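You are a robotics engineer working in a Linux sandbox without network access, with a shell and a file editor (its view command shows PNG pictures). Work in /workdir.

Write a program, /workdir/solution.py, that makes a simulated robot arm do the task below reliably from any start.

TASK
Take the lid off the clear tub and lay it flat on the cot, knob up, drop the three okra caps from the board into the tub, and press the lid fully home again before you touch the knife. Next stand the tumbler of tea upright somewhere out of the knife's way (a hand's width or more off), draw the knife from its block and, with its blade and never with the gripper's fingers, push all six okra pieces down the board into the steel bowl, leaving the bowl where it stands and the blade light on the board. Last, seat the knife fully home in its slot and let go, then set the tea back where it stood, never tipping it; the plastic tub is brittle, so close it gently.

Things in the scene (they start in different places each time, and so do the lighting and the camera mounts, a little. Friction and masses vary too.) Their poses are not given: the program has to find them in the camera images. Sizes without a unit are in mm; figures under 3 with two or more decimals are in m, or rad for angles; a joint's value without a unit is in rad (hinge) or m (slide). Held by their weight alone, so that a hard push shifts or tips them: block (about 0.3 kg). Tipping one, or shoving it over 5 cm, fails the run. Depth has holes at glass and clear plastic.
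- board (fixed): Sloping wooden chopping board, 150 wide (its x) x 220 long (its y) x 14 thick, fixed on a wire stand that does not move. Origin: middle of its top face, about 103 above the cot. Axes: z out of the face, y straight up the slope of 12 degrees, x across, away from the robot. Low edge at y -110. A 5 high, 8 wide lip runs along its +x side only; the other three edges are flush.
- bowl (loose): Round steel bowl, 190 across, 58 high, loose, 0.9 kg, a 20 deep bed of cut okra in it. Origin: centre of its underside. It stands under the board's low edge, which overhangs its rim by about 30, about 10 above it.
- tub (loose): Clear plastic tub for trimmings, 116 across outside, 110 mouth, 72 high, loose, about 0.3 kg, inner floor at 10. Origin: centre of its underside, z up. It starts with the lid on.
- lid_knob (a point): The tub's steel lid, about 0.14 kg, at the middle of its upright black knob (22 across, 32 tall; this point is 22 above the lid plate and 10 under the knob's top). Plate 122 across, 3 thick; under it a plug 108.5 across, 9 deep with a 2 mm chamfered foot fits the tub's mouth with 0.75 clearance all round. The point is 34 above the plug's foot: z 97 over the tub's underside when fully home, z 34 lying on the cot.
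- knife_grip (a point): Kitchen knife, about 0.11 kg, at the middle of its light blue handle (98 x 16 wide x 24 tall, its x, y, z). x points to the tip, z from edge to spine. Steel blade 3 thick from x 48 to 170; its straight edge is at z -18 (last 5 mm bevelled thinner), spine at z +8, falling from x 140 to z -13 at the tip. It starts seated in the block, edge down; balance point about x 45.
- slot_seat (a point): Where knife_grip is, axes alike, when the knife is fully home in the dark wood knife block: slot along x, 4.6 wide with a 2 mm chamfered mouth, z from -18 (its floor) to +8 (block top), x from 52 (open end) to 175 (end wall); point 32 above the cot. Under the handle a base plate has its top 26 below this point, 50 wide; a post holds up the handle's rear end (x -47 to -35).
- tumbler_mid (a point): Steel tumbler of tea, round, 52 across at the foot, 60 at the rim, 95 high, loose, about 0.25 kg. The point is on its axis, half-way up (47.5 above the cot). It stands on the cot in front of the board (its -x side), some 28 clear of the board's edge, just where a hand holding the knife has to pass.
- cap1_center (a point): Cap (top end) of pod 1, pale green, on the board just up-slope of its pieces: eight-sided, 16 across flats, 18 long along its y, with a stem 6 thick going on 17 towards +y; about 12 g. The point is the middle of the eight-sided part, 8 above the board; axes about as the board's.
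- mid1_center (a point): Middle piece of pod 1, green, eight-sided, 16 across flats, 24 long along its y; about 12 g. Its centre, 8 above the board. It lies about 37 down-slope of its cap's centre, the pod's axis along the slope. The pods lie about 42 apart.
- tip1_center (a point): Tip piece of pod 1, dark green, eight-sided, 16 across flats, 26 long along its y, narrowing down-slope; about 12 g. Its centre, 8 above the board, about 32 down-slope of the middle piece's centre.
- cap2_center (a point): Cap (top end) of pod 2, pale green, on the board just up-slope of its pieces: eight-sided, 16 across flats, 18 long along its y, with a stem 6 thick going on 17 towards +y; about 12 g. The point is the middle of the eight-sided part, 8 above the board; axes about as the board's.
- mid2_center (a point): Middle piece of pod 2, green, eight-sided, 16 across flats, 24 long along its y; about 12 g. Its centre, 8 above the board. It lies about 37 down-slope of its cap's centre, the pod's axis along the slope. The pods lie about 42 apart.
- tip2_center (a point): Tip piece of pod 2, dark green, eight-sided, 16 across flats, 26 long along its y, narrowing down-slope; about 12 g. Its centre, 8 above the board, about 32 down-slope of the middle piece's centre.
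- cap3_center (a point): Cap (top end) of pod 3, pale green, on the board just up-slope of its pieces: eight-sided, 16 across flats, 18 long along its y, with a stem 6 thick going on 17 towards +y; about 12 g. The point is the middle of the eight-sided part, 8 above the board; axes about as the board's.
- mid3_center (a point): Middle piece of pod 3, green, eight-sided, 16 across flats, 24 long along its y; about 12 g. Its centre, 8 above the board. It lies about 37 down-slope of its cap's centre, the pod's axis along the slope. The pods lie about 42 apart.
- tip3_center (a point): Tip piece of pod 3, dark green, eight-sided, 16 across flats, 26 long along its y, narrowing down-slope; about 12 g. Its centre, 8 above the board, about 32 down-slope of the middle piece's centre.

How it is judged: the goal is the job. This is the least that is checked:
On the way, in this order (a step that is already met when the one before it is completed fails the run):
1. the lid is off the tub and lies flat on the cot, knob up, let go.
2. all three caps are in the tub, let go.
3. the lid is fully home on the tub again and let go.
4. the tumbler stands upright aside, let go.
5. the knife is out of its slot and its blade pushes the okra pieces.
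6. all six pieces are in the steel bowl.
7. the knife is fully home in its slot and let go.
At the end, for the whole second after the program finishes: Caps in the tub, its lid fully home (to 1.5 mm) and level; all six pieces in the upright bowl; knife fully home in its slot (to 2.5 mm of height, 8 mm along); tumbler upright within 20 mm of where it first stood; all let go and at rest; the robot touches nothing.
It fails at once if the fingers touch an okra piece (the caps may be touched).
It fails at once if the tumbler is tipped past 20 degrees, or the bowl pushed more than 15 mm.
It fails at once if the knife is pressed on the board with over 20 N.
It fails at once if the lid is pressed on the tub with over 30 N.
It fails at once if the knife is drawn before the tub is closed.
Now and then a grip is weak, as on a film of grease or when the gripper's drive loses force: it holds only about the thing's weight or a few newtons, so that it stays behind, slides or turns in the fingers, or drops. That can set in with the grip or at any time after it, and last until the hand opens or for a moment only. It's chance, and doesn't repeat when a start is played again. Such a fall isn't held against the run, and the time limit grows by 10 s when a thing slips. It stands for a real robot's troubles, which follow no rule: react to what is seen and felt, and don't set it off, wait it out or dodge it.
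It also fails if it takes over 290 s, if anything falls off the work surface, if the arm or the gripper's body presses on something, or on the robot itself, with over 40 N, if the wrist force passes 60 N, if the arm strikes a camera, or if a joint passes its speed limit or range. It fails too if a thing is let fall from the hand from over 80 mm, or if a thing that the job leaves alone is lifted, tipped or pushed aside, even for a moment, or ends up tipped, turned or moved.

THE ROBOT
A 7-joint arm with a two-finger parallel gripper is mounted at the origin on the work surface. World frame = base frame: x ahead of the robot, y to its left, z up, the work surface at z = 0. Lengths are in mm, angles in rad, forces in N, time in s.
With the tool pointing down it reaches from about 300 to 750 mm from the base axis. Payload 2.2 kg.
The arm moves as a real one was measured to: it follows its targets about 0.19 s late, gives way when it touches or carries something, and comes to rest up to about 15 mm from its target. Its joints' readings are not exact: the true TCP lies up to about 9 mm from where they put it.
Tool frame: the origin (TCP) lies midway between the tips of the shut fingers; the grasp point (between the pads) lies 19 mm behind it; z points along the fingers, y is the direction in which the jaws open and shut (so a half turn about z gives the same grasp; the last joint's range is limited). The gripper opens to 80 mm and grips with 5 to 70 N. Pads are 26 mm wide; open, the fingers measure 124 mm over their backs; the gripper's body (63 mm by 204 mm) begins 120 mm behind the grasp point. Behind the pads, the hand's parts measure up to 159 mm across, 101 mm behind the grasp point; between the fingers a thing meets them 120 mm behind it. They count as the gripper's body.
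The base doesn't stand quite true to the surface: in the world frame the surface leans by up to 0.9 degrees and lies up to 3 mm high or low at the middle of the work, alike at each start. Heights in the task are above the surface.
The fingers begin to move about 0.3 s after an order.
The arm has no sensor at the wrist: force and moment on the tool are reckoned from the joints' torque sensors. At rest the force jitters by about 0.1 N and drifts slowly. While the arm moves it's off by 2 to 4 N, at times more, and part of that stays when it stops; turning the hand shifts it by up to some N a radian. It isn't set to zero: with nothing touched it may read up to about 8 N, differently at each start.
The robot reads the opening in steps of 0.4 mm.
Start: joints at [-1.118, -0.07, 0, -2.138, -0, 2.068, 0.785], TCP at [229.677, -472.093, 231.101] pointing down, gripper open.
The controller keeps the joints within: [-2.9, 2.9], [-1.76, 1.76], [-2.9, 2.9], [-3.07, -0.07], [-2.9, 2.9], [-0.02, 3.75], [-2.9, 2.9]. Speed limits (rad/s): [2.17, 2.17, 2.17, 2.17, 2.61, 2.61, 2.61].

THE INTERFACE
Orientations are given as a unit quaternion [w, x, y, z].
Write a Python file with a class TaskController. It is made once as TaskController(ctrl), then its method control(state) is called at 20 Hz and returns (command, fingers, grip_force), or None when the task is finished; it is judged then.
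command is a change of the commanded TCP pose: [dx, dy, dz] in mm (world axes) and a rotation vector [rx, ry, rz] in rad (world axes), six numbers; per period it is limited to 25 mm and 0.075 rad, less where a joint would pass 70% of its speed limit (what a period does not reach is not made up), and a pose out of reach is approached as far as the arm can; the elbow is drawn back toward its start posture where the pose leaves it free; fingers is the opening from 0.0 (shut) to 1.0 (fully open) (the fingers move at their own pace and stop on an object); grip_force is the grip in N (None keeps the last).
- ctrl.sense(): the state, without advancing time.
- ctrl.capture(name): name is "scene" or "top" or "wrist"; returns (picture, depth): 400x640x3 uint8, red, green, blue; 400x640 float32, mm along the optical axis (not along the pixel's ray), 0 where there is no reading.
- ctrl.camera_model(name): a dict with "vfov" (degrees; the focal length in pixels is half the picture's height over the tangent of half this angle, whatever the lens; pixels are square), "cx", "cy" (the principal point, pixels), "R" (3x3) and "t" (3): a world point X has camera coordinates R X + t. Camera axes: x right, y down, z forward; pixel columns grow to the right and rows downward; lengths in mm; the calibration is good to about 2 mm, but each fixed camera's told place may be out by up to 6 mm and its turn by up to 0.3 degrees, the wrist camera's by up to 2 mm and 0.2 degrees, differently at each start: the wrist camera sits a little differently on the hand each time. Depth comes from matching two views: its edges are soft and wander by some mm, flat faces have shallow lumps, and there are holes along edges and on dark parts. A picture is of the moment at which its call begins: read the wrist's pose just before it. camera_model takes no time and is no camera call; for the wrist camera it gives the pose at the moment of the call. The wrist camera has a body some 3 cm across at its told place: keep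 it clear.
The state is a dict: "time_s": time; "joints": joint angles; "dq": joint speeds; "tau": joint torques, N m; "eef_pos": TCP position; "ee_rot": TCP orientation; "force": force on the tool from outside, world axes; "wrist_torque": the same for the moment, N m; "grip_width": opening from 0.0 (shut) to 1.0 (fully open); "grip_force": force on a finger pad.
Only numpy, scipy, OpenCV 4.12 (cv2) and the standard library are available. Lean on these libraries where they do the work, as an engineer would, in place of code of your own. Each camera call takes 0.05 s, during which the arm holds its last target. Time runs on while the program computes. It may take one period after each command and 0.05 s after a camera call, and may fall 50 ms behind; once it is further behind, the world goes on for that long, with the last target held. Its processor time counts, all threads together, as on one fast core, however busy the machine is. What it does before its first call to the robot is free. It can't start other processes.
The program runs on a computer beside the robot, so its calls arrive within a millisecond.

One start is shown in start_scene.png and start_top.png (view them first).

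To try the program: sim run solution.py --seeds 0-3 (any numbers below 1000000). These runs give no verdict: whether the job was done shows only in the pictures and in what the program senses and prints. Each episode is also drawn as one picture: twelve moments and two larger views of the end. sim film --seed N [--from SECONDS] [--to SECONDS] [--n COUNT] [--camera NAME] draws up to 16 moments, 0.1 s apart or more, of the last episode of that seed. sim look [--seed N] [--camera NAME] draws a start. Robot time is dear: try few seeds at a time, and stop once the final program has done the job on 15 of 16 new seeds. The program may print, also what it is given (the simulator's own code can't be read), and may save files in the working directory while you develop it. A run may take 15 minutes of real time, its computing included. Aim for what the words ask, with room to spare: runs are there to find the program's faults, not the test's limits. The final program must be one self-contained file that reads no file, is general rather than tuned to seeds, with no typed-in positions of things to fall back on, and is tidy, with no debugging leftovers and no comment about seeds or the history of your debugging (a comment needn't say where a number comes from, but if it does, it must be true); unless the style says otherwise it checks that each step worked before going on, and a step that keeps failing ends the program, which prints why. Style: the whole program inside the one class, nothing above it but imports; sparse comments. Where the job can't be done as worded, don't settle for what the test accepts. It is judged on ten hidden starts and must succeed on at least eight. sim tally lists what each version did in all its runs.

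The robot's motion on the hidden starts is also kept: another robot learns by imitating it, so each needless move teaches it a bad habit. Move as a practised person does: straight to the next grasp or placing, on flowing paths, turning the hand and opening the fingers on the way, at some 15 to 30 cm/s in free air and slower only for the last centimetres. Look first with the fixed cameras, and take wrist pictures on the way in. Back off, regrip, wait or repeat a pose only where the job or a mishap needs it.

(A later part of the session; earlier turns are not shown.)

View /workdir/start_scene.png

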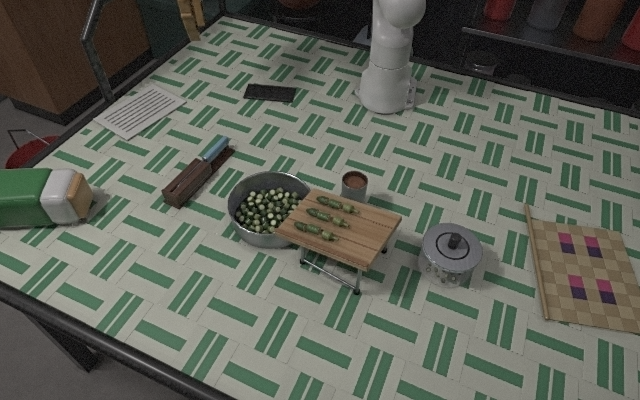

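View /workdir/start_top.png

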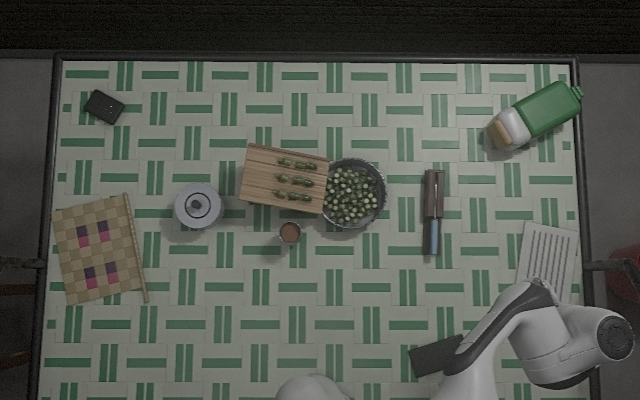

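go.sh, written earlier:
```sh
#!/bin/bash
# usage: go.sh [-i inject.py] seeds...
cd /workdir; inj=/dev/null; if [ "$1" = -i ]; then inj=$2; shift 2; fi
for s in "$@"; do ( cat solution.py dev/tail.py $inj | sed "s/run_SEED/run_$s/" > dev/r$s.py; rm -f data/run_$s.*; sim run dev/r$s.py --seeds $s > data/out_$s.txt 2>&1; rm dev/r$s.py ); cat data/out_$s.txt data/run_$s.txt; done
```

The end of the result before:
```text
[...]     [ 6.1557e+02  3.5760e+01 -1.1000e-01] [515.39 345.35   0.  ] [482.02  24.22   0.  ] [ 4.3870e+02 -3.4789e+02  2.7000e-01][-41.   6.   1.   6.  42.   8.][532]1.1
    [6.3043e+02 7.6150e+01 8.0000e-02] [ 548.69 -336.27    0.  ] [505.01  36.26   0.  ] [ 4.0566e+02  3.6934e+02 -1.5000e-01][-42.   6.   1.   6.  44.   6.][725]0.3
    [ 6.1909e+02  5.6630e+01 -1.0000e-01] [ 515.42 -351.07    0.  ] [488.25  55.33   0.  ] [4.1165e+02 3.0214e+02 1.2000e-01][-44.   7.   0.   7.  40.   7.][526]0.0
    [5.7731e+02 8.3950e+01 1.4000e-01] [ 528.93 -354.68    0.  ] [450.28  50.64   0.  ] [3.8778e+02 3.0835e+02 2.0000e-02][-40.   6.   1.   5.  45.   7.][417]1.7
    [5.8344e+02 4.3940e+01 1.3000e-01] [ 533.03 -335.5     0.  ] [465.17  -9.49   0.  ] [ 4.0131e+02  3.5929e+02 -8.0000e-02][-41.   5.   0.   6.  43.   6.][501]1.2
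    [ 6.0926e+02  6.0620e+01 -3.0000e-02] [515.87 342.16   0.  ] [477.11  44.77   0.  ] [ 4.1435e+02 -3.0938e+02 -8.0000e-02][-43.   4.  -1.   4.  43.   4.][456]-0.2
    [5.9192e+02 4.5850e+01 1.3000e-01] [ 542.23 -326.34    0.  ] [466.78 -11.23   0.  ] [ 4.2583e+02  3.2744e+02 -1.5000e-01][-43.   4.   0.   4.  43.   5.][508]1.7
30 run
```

```bash
cd /workdir && wc solution.py && cat solution.py | sed -n 1,420p
```

```bash
cd /workdir && cat solution.py | sed -n 421,820p
```

```bash
cd /workdir && cat solution.py | sed -n '821,$p'; cat dev/go.sh; cat dev/tail.py
```

```text
 1167  6694 58516 solution.py
from collections import deque
from contextlib import suppress
from itertools import count, product
from types import SimpleNamespace

import cv2
import numpy as np
from scipy import ndimage, signal
from scipy.spatial import KDTree
from scipy.spatial.transform import Rotation


class TaskController:
    """Poses are 4x4 matrices in mm. The job is a generator that yields one command a period."""

    class Mishap(Exception):
        """Something went wrong that another try may mend."""

    class Stop(Exception):
        """The job cannot go on."""

    DT = 0.05
    TRIES = 6
    FLIP = np.diag([1.0, -1.0, -1.0, 1.0])
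    RING = 32.5
    KNIFE_HOLD = np.array([31.0, 0.0, -11.0])

    # The arm's links (a, d, twist) and a rough model of its springs, damping and dry friction.
    LINKS = ((0, 333, 0), (0, 0, -1), (0, 316, 1), (82.5, 0, 1), (-82.5, 384, -1), (0, 0, 1), (88, 0, 1))
    JOINT_SPRING, HAND_SPRING = np.diag([40, 30, 50, 25, 35, 25, 10]), np.diag([400, 400, 400, 15, 15, 15])
    JOINT_DAMPING, HAND_DAMPING = np.diag([4, 6, 5, 5, 3, 2, 1]), np.diag([37, 37, 37, 2, 2, 2])
    FRICTION = np.array([0.72, 0.58, 0.5, 0.54, 0.68, 0.58, 0.18])
    SMOOTHING = np.hanning(12)[1:-1] / np.hanning(12).sum()

    def __init__(self, ctrl):
        cv2.setNumThreads(1)
        self.ctrl = ctrl
        self.trim, self.sliding, self.mount = np.zeros(6), np.zeros(7), np.zeros(3)
        self.opening, self.squeeze = 80.0, 30.0
        self.holding = self.in_hand = self.as_drawn = self.gripped = self.watch = None
        self.firm = self.pictured = self.slot_offset = 0.0
        self.pressing = self.touching = self.swept = self.loose = self.spilt = False
        self.home = self.tea_home = None
        self.owed = self.binned = 0
        self.feel()
        self.unloaded = self.force
        self.sent = self.hand
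        self.rest_at(self.hand)
        self.script = self.job()

    def control(self, state):
        try:
            return next(self.script, None)
        except (self.Mishap, self.Stop) as why:
            print(f"Stopped: {why}")
            return None

    def job(self):
        for step in (self.survey, self.open_tub, self.bin_cap, self.bin_cap, self.bin_cap, self.close_tub,
                     self.tea_aside, self.clear_board, self.tea_back):
            for attempt in range(self.TRIES):
                try:
                    yield from step(attempt > 0)
                    break
                except self.Mishap as why:
                    if attempt == self.TRIES - 1:
                        raise self.Stop(f"{step.__name__} keeps failing: {why}")
                    print(f"{step.__name__}: {why}; trying again")
                    self.pressing, self.touching, self.watch = False, False, None
                    self.aim = self.refs[-1]
                    self.trail.extend([self.aim] * len(self.trail))
        yield from self.glide(self.backed(self.aim, 30), 180)
        yield from self.arrive(4)
        if self.spilt:
            raise self.Stop("an okra piece fell beside the bowl, and the fingers may not pick it up")

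    # ---- Geometry

    @staticmethod
    def frame(origin, up=(0.0, 0.0, 1.0), ahead=(1.0, 0.0, 0.0)):
        z = np.asarray(up, float) / np.linalg.norm(up)
        y = np.cross(z, ahead)
        y /= np.linalg.norm(y)
        pose = np.eye(4)
        pose[:3] = np.column_stack([np.cross(y, z), y, z, origin])
        return pose

    @staticmethod
    def shift(x=0.0, y=0.0, z=0.0, yaw=0.0, pitch=0.0):
        pose = np.eye(4)
        pose[:3, :3] = Rotation.from_euler("ZY", [yaw, pitch]).as_matrix()
        pose[:3, 3] = x, y, z
        return pose

    @staticmethod
    def moved(pose, step):
        pose = pose.copy()
        pose[:3, 3] += step[:3]
        if len(step) == 6:
            pose[:3, :3] = Rotation.from_rotvec(step[3:]).as_matrix() @ pose[:3, :3]
        return pose

    @staticmethod
    def gap(to, start):
        turn = Rotation.from_matrix(to[:3, :3] @ start[:3, :3].T).as_rotvec()
        return np.r_[to[:3, 3] - start[:3, 3], turn]

    @staticmethod
    def to_world(pose, points):
        return np.asarray(points) @ pose[:3, :3].T + pose[:3, 3]

    @staticmethod
    def to_local(pose, points):
        return (np.asarray(points) - pose[:3, 3]) @ pose[:3, :3]

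    @staticmethod
    def apart(points, point):
        return np.linalg.norm(np.asarray(points)[..., :2] - point[:2], axis=-1)

    @staticmethod
    def tilt(pose, level):
        return np.degrees(np.arccos(min(pose[:3, 2] @ level[:3, 2], 1.0)))

    def backed(self, hand, distance):
        return self.moved(hand, -distance * hand[:3, 2])

    def easier(self, grip):
        """The hand pointing down a frame's z, whichever way round suits the last joint."""
        yaw = np.arctan2(grip[1, 3], grip[0, 3]) - 0.35
        return grip @ self.shift(yaw=np.pi * (grip[:2, 0] @ [np.cos(yaw), np.sin(yaw)] < 0)) @ self.FLIP

    # ---- Motion

    def feel(self):
        self.state = self.ctrl.sense()
        self.hand = np.eye(4)
        self.hand[:3, :3] = Rotation.from_quat(np.roll(self.state["ee_rot"], -1)).as_matrix()
        self.hand[:3, 3] = self.state["eef_pos"]
        self.width = 80.0 * self.state["grip_width"]
        self.force = np.array(self.state["force"])

    def rest_at(self, pose):
        self.aim = pose
        self.trail = deque([pose] * len(self.SMOOTHING), maxlen=len(self.SMOOTHING))
        self.refs = deque([pose] * 6, maxlen=6)
        self.error = np.zeros(6)

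    def drag_offset(self, step, gain):
        """The shift of the target that makes up for the joints' friction and uneven damping."""
        turn, at, axes, origins = np.eye(3), np.zeros(3), [], []
        for (a, d, twist), q in zip(self.LINKS, self.state["joints"]):
            at = at + a * turn[:, 0]
            turn = turn @ Rotation.from_euler("XZ", [twist * np.pi / 2, q]).as_matrix()
            at = at + d * turn[:, 2]
            axes.append(turn[:, 2])
            origins.append(at)
        tip = np.hstack([np.cross(axes, self.hand[:3, 3] - origins), axes]).T
        flange = np.hstack([np.cross(axes, at + 107 * turn[:, 2] - origins) / 1000, axes]).T
        free = [0, 1, 3, 4, 5, 6]
        wanted, behind = np.linalg.solve(tip[:, free], np.column_stack([step, self.error])).T
        self.sliding[free] += wanted / 0.0075 + 4 * gain * np.clip(behind / 0.003, -1, 1)
        self.sliding = np.clip(self.sliding, -1, 1)
        spring = self.JOINT_SPRING + flange.T @ self.HAND_SPRING @ flange
        damping = self.JOINT_DAMPING + flange.T @ self.HAND_DAMPING @ flange
        drag = (damping - 0.075 * spring) @ np.linalg.pinv(tip) @ step / self.DT
        return tip @ np.linalg.solve(spring, self.FRICTION * self.sliding + drag)

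    def tick(self):
        """One period: smooth the aim, correct for the arm's errors and send the command."""
        ref = np.tensordot(self.SMOOTHING, np.array([*self.trail, self.aim][1:]), 1)
        u, _, vt = np.linalg.svd(ref[:3, :3])
        ref[:3, :3] = u @ vt
        self.trail.append(self.aim)
        self.refs.append(ref)
        if self.owed:  # a picture has used this period up
            self.owed -= 1
            return
        self.feel()
        late = self.gap(self.refs[0], self.refs[1])
        self.error = self.gap(self.refs[1], self.hand) + 0.4 * late
        gain = 0.0 if self.touching else self.DT / (1 + (np.linalg.norm(late[:3]) / 4) ** 2)
        limit = np.repeat([13.0, 0.06], 3)
        self.trim = np.clip(self.trim + 1.6 * gain * self.error, -limit, limit)
        step, before = self.gap(ref, self.refs[-2]), self.gap(self.refs[-2], self.refs[-3])
        offset = self.trim + 0.4 * self.error + 1.5 * (step - before) + self.drag_offset(step, gain)
        command = self.gap(self.moved(ref, offset), self.sent)
        command /= max(1, np.linalg.norm(command[:3]) / 22, np.linalg.norm(command[3:]) / 0.062)
        self.sent = self.moved(self.sent, command)
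        yield command, self.opening / 80.0, self.squeeze
        self.feel()
        self.mind()

    def mind(self):
        """Notice a knock, a lost thing or a failing grip."""
        if not (self.touching or self.pressing):
            load = self.force - self.unloaded
            if load[2] > 10 or np.linalg.norm(load) > 18:
                self.unloaded = self.force
                self.rest_at(self.hand)
                raise self.Mishap("the hand ran into something")
            self.unloaded = self.unloaded + 0.08 * load
        if self.holding and self.width < self.holding - 6:
            self.holding = None
            raise self.Mishap("it slipped out of the fingers")
        if self.watch and self.state["grip_force"] < self.firm:
            raise self.Mishap("the grip went weak")
        if self.watch and self.state["time_s"] - self.pictured > 0.27:
            self.watch(self.look())

    def wait(self, seconds, until=lambda: False):
        for _ in range(round(seconds / self.DT)):
            if until():
                return True
            yield from self.tick()
        return until()

    def arrive(self, tolerance):
        yield from self.wait(1.5, lambda: np.linalg.norm(self.gap(self.aim, self.hand)[:3]) < tolerance)

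    def step_to(self, goal, speed):
        step = self.gap(goal, self.aim)
        periods = max(np.linalg.norm(step[:3]) / speed, np.linalg.norm(step[3:])) / self.DT
        self.aim = self.moved(self.aim, step / max(periods, 1))
        yield from self.tick()
        return periods <= 1

    def glide(self, goal, speed):
        while not (yield from self.step_to(goal, speed)):
            pass

    def arch(self, goal, top, straight, bend):
        """A path from the aim up to the height top, across, and down the goal's axis, with round corners."""
        start, end = self.aim[:3, 3], goal[:3, 3]
        if np.linalg.norm(np.cross(start - end, goal[:3, 2])) < 15:
            return np.array([start, end])
        above = end - goal[:3, 2] * max(straight, top - end[2])
        corners = [start, np.r_[start[:2], top], above, end] if start[2] < top - 2 else [start, above, end]
        path, u = [start], np.linspace(0, 1, 9)[:, None]
        for a, b, c in zip(corners, corners[1:], corners[2:]):
            before, after = (b + (p - b) * min(bend / (np.linalg.norm(p - b) + 1e-6), share)
                             for p, share in ((a, 1 if a is start else 0.5), (c, 0.5)))
            path.extend((1 - u) ** 2 * before + 2 * u * (1 - u) * b + u ** 2 * after)
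        return np.array(path + [end])

    def reach(self, target, top, look, gate, tolerance, opening=None, stop=0.0, speed=260.0, bend=55.0, run_in=45.0):
        """Arch over to target(), which look() refines on the way, and end stop short of it.

        The hand comes lower than the gate only when it has seen the target and is lined up with it.
        """
        first, planned = self.aim, target()
        path, turn = self.arch(planned, top, gate + run_in, bend), self.gap(planned, first)[3:]
        legs = np.diff(path, axis=0)
        length = np.r_[0, np.cumsum(np.linalg.norm(legs, axis=1))]
        legs[-1] *= len(legs) == 1
        across = np.r_[0, np.cumsum(np.linalg.norm(legs * [1, 1, 0.2], axis=1) + 1e-6)]
        speed = min(speed, max(across[-1] / (np.linalg.norm(turn) + 1e-6), 40))
        pictures, seen = [gate + 130, gate + 70, gate + 30], False
        left, waited, fix = length[-1], 0, np.zeros(6)
        unseen = self.Mishap("the hand would not line up")
        while left > stop or not seen:
            distance = np.linalg.norm(self.gap(target(), self.hand)[:3])
            if opening and (distance < gate + 60 or np.linalg.norm(self.gap(first, self.hand)[:2]) > 25):
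                self.opening = opening
            due = distance < pictures[0] if pictures else not seen
            if due and left < gate + 130 and self.state["time_s"] - self.pictured > 0.12:
                pictures = [p for p in pictures if p <= distance]
                try:
                    look(self.look())
                    seen = len(pictures) < 2
                except self.Mishap as why:
                    unseen = why
            goal = target()
            change = self.gap(goal, planned) - fix
            fix += change / max(1, np.linalg.norm(change[:3]) / 4, np.linalg.norm(change[3:]) / 0.03)
            off = self.gap(goal, self.hand)
            above = off[:3] @ goal[:3, 2]
            astray = np.linalg.norm(off[:3] - above * goal[:3, 2]) + 120 * np.linalg.norm(off[3:])
            pace = min(speed, 18 + 2.4 * (left - stop))
            if not seen or (above > gate and astray > tolerance + waited / 20 + 0.3 * (above - gate)):
                pace *= np.clip((left - gate) / 25, 0, 1)
                waited += left < gate + 25
            if waited > 60:
                raise unseen
            left = max(left - pace * self.DT, min(stop, left))
            at = np.array([np.interp(length[-1] - left, length, path[:, i]) for i in range(3)])
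            share = np.interp(length[-1] - left, length, across) / across[-1]
            self.aim = self.moved(self.moved(first, np.r_[at - path[0], turn * share]), fix)
            yield from self.tick()
        yield from self.glide(self.backed(target(), left), 80)

    def press(self, target, firmness, beyond):
        """Go on down the hand's axis until something stops it; returns the height left over target()."""
        goal = target()
        height, overdue, self.pressing = self.gap(goal, self.aim)[:3] @ goal[:3, 2], 0, True
        for period in count():
            goal = target()
            down = goal[:3, 2]
            left, behind = self.gap(goal, self.hand)[:3] @ down, self.error[:3] @ down
            load = (self.unloaded - self.force) @ down
            self.touching = self.touching or left < 3 or behind > 2.5 or load > 4
            pushed = load + 2 * max(behind - 1, 0) > 2 * firmness and (period > 6 or load > 16)
            if pushed or overdue > 8:
                self.rest_at(self.backed(goal, left))
                self.pressing, self.touching = False, True
                return left
            height = max(height - np.clip(15 + 1.5 * height, 15, 32) * self.DT, -beyond)
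            overdue += height == -beyond
            yield from self.step_to(self.backed(goal, height), 80)

    def grasp(self, size, force):
        start, widths = self.width, deque(maxlen=3)

        def shut():
            widths.append(self.width)
            self.touching = self.width < start - 2
            return self.touching and np.ptp(widths) < 0.5

        self.opening, self.squeeze, self.firm = 0.0, force, 0.9 * force
        yield from self.wait(2.5, shut)
        self.rest_at(self.hand)
        self.touching, self.gripped = False, self.hand
        if not 0.4 * size < self.width < size + 9:
            raise self.Mishap(f"the fingers shut to {self.width:.0f} mm, not about {size:.0f}")
        self.holding = self.width

    def pick(self, size, force, rise, speed, measure=lambda: None):
        """Grasp and start to lift; a grip that is felt to sag before the thing is up is taken afresh."""
        wide = min(self.opening, size + 14)
        yield from self.arrive(3)
        for _ in range(3):
            yield from self.grasp(size, force)
            measure()
            goal, up = self.backed(self.gripped, rise), False
            while not up and (self.state["grip_force"] > self.firm or self.hand[2, 3] > self.gripped[2, 3] + 2):
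                up = yield from self.step_to(goal, speed)
            if up:
                return
            self.rest_at(self.gripped)
            yield from self.release(wide)
            yield from self.wait(0.3, lambda: self.width > self.opening - 1)
        raise self.Mishap("the grip stays weak")

    def release(self, opening):
        wide = min(self.width + 3, opening - 1)
        self.holding, self.watch, self.opening = None, None, opening
        if not (yield from self.wait(2.0, lambda: self.width > wide)):
            raise self.Mishap("the fingers will not open")
        self.touching = False

    def back_off(self, height):
        """Let go of anything half held and rise clear of it."""
        if self.width > 5 and self.opening == 0:
            yield from self.release(min(self.width + 18, 80))
        yield from self.glide(self.moved(self.aim, [0, 0, height]), 150)

    def overlook(self, point):
        """Take a picture from a standstill, with the point in clear view beside the fingers."""
        pose = self.over(self.frame(np.r_[point[:2], 200]), 0) @ self.shift(-80)
        yield from self.glide(self.moved(self.aim, [0, 0, max(180 - self.aim[2, 3], 0)]), 200)
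        yield from self.glide(pose, 240)
        yield from self.arrive(8)
        return self.look()

    # ---- Vision

    def look(self, camera="wrist"):
        self.feel()
        model = self.ctrl.camera_model(camera)
        picture, depth = self.ctrl.capture(camera)
        self.owed, self.pictured = 1, self.state["time_s"]
        focal = depth.shape[0] / 2 / np.tan(np.radians(model["vfov"]) / 2)
        lens = np.array([[focal, 0, model["cx"]], [0, focal, model["cy"]], [0, 0, 1]])
        pose = np.linalg.inv(np.vstack([np.column_stack([model["R"], model["t"]]), [0, 0, 0, 1]]))
        if camera == "wrist":
            pose = self.moved(pose, self.hand[:3, :3] @ self.mount)
        return SimpleNamespace(picture=picture, depth=depth, lens=lens, pose=pose,
                               hand=self.hand if camera == "wrist" else None, width=self.width)

    def pixels(self, view, points):
        rays = self.to_local(view.pose, points) @ view.lens.T
        return (rays[..., :2] / np.maximum(rays[..., 2:], 1)).astype(np.float32)

    def points(self, view, frame, low, high, stride=1, fingers=False):
        """The depth points inside a box of the frame, in that frame, and their colours."""
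        box = np.stack(np.meshgrid(*zip(low, high)), -1).reshape(-1, 3)
        corners = self.pixels(view, self.to_world(frame, box))
        u0, v0 = np.clip(corners.min(0), 0, view.depth.shape[::-1]).astype(int)
        u1, v1 = np.clip(corners.max(0), 0, view.depth.shape[::-1]).astype(int)
        v, u = np.mgrid[v0:v1:stride, u0:u1:stride].reshape(2, -1)
        depth = view.depth[v, u]
        seen = np.column_stack([u * depth, v * depth, depth]) @ np.linalg.inv(view.lens).T
        local = self.to_world(np.linalg.inv(frame) @ view.pose, seen)
        keep = (depth > 0) & (local > low).all(1) & (local < high).all(1)
        seen, local, colour = seen[keep], local[keep], view.picture[v[keep], u[keep]].astype(float) + 1
        if view.hand is not None and not fingers:
            x, y, z = self.to_world(np.linalg.inv(view.hand) @ view.pose, seen).T
            out = np.abs(y) - view.width / 2
            keep = (np.abs(x) > 16) | (z > 3) | (out < -2) | (out > 6 - 0.5 * z)
            local, colour = local[keep], colour[keep]
        return local, colour

    def sample(self, view, frame, points):
        where = self.pixels(view, self.to_world(frame, points))
        return cv2.remap(view.picture, where, None, cv2.INTER_LINEAR).astype(np.float32)

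    @staticmethod
    def grid(x, y, z):
        return np.moveaxis(np.mgrid[-x:x + 1, -y:y + 1, z:z + 1][..., 0], 0, -1).astype(float)

    def plane(self, frame, points, what, roughness=2.0):
        """The frame, moved along its z and tilted to lie on the plane that most of the points are on."""
        if len(points) < 40:
            raise self.Mishap(f"cannot see {what}")
        points = points[::len(points) // 2500 + 1]
        terms = np.column_stack([points[:, :2], np.ones(len(points))])
        miss = np.abs(points[:, 2] - np.median(points[:, 2]))
        for _ in range(7):
            good = miss <= 2.5 * np.median(miss)
            fit = np.linalg.lstsq(terms[good], points[good, 2], rcond=None)[0]
            miss = np.abs(points[:, 2] - terms @ fit)
```

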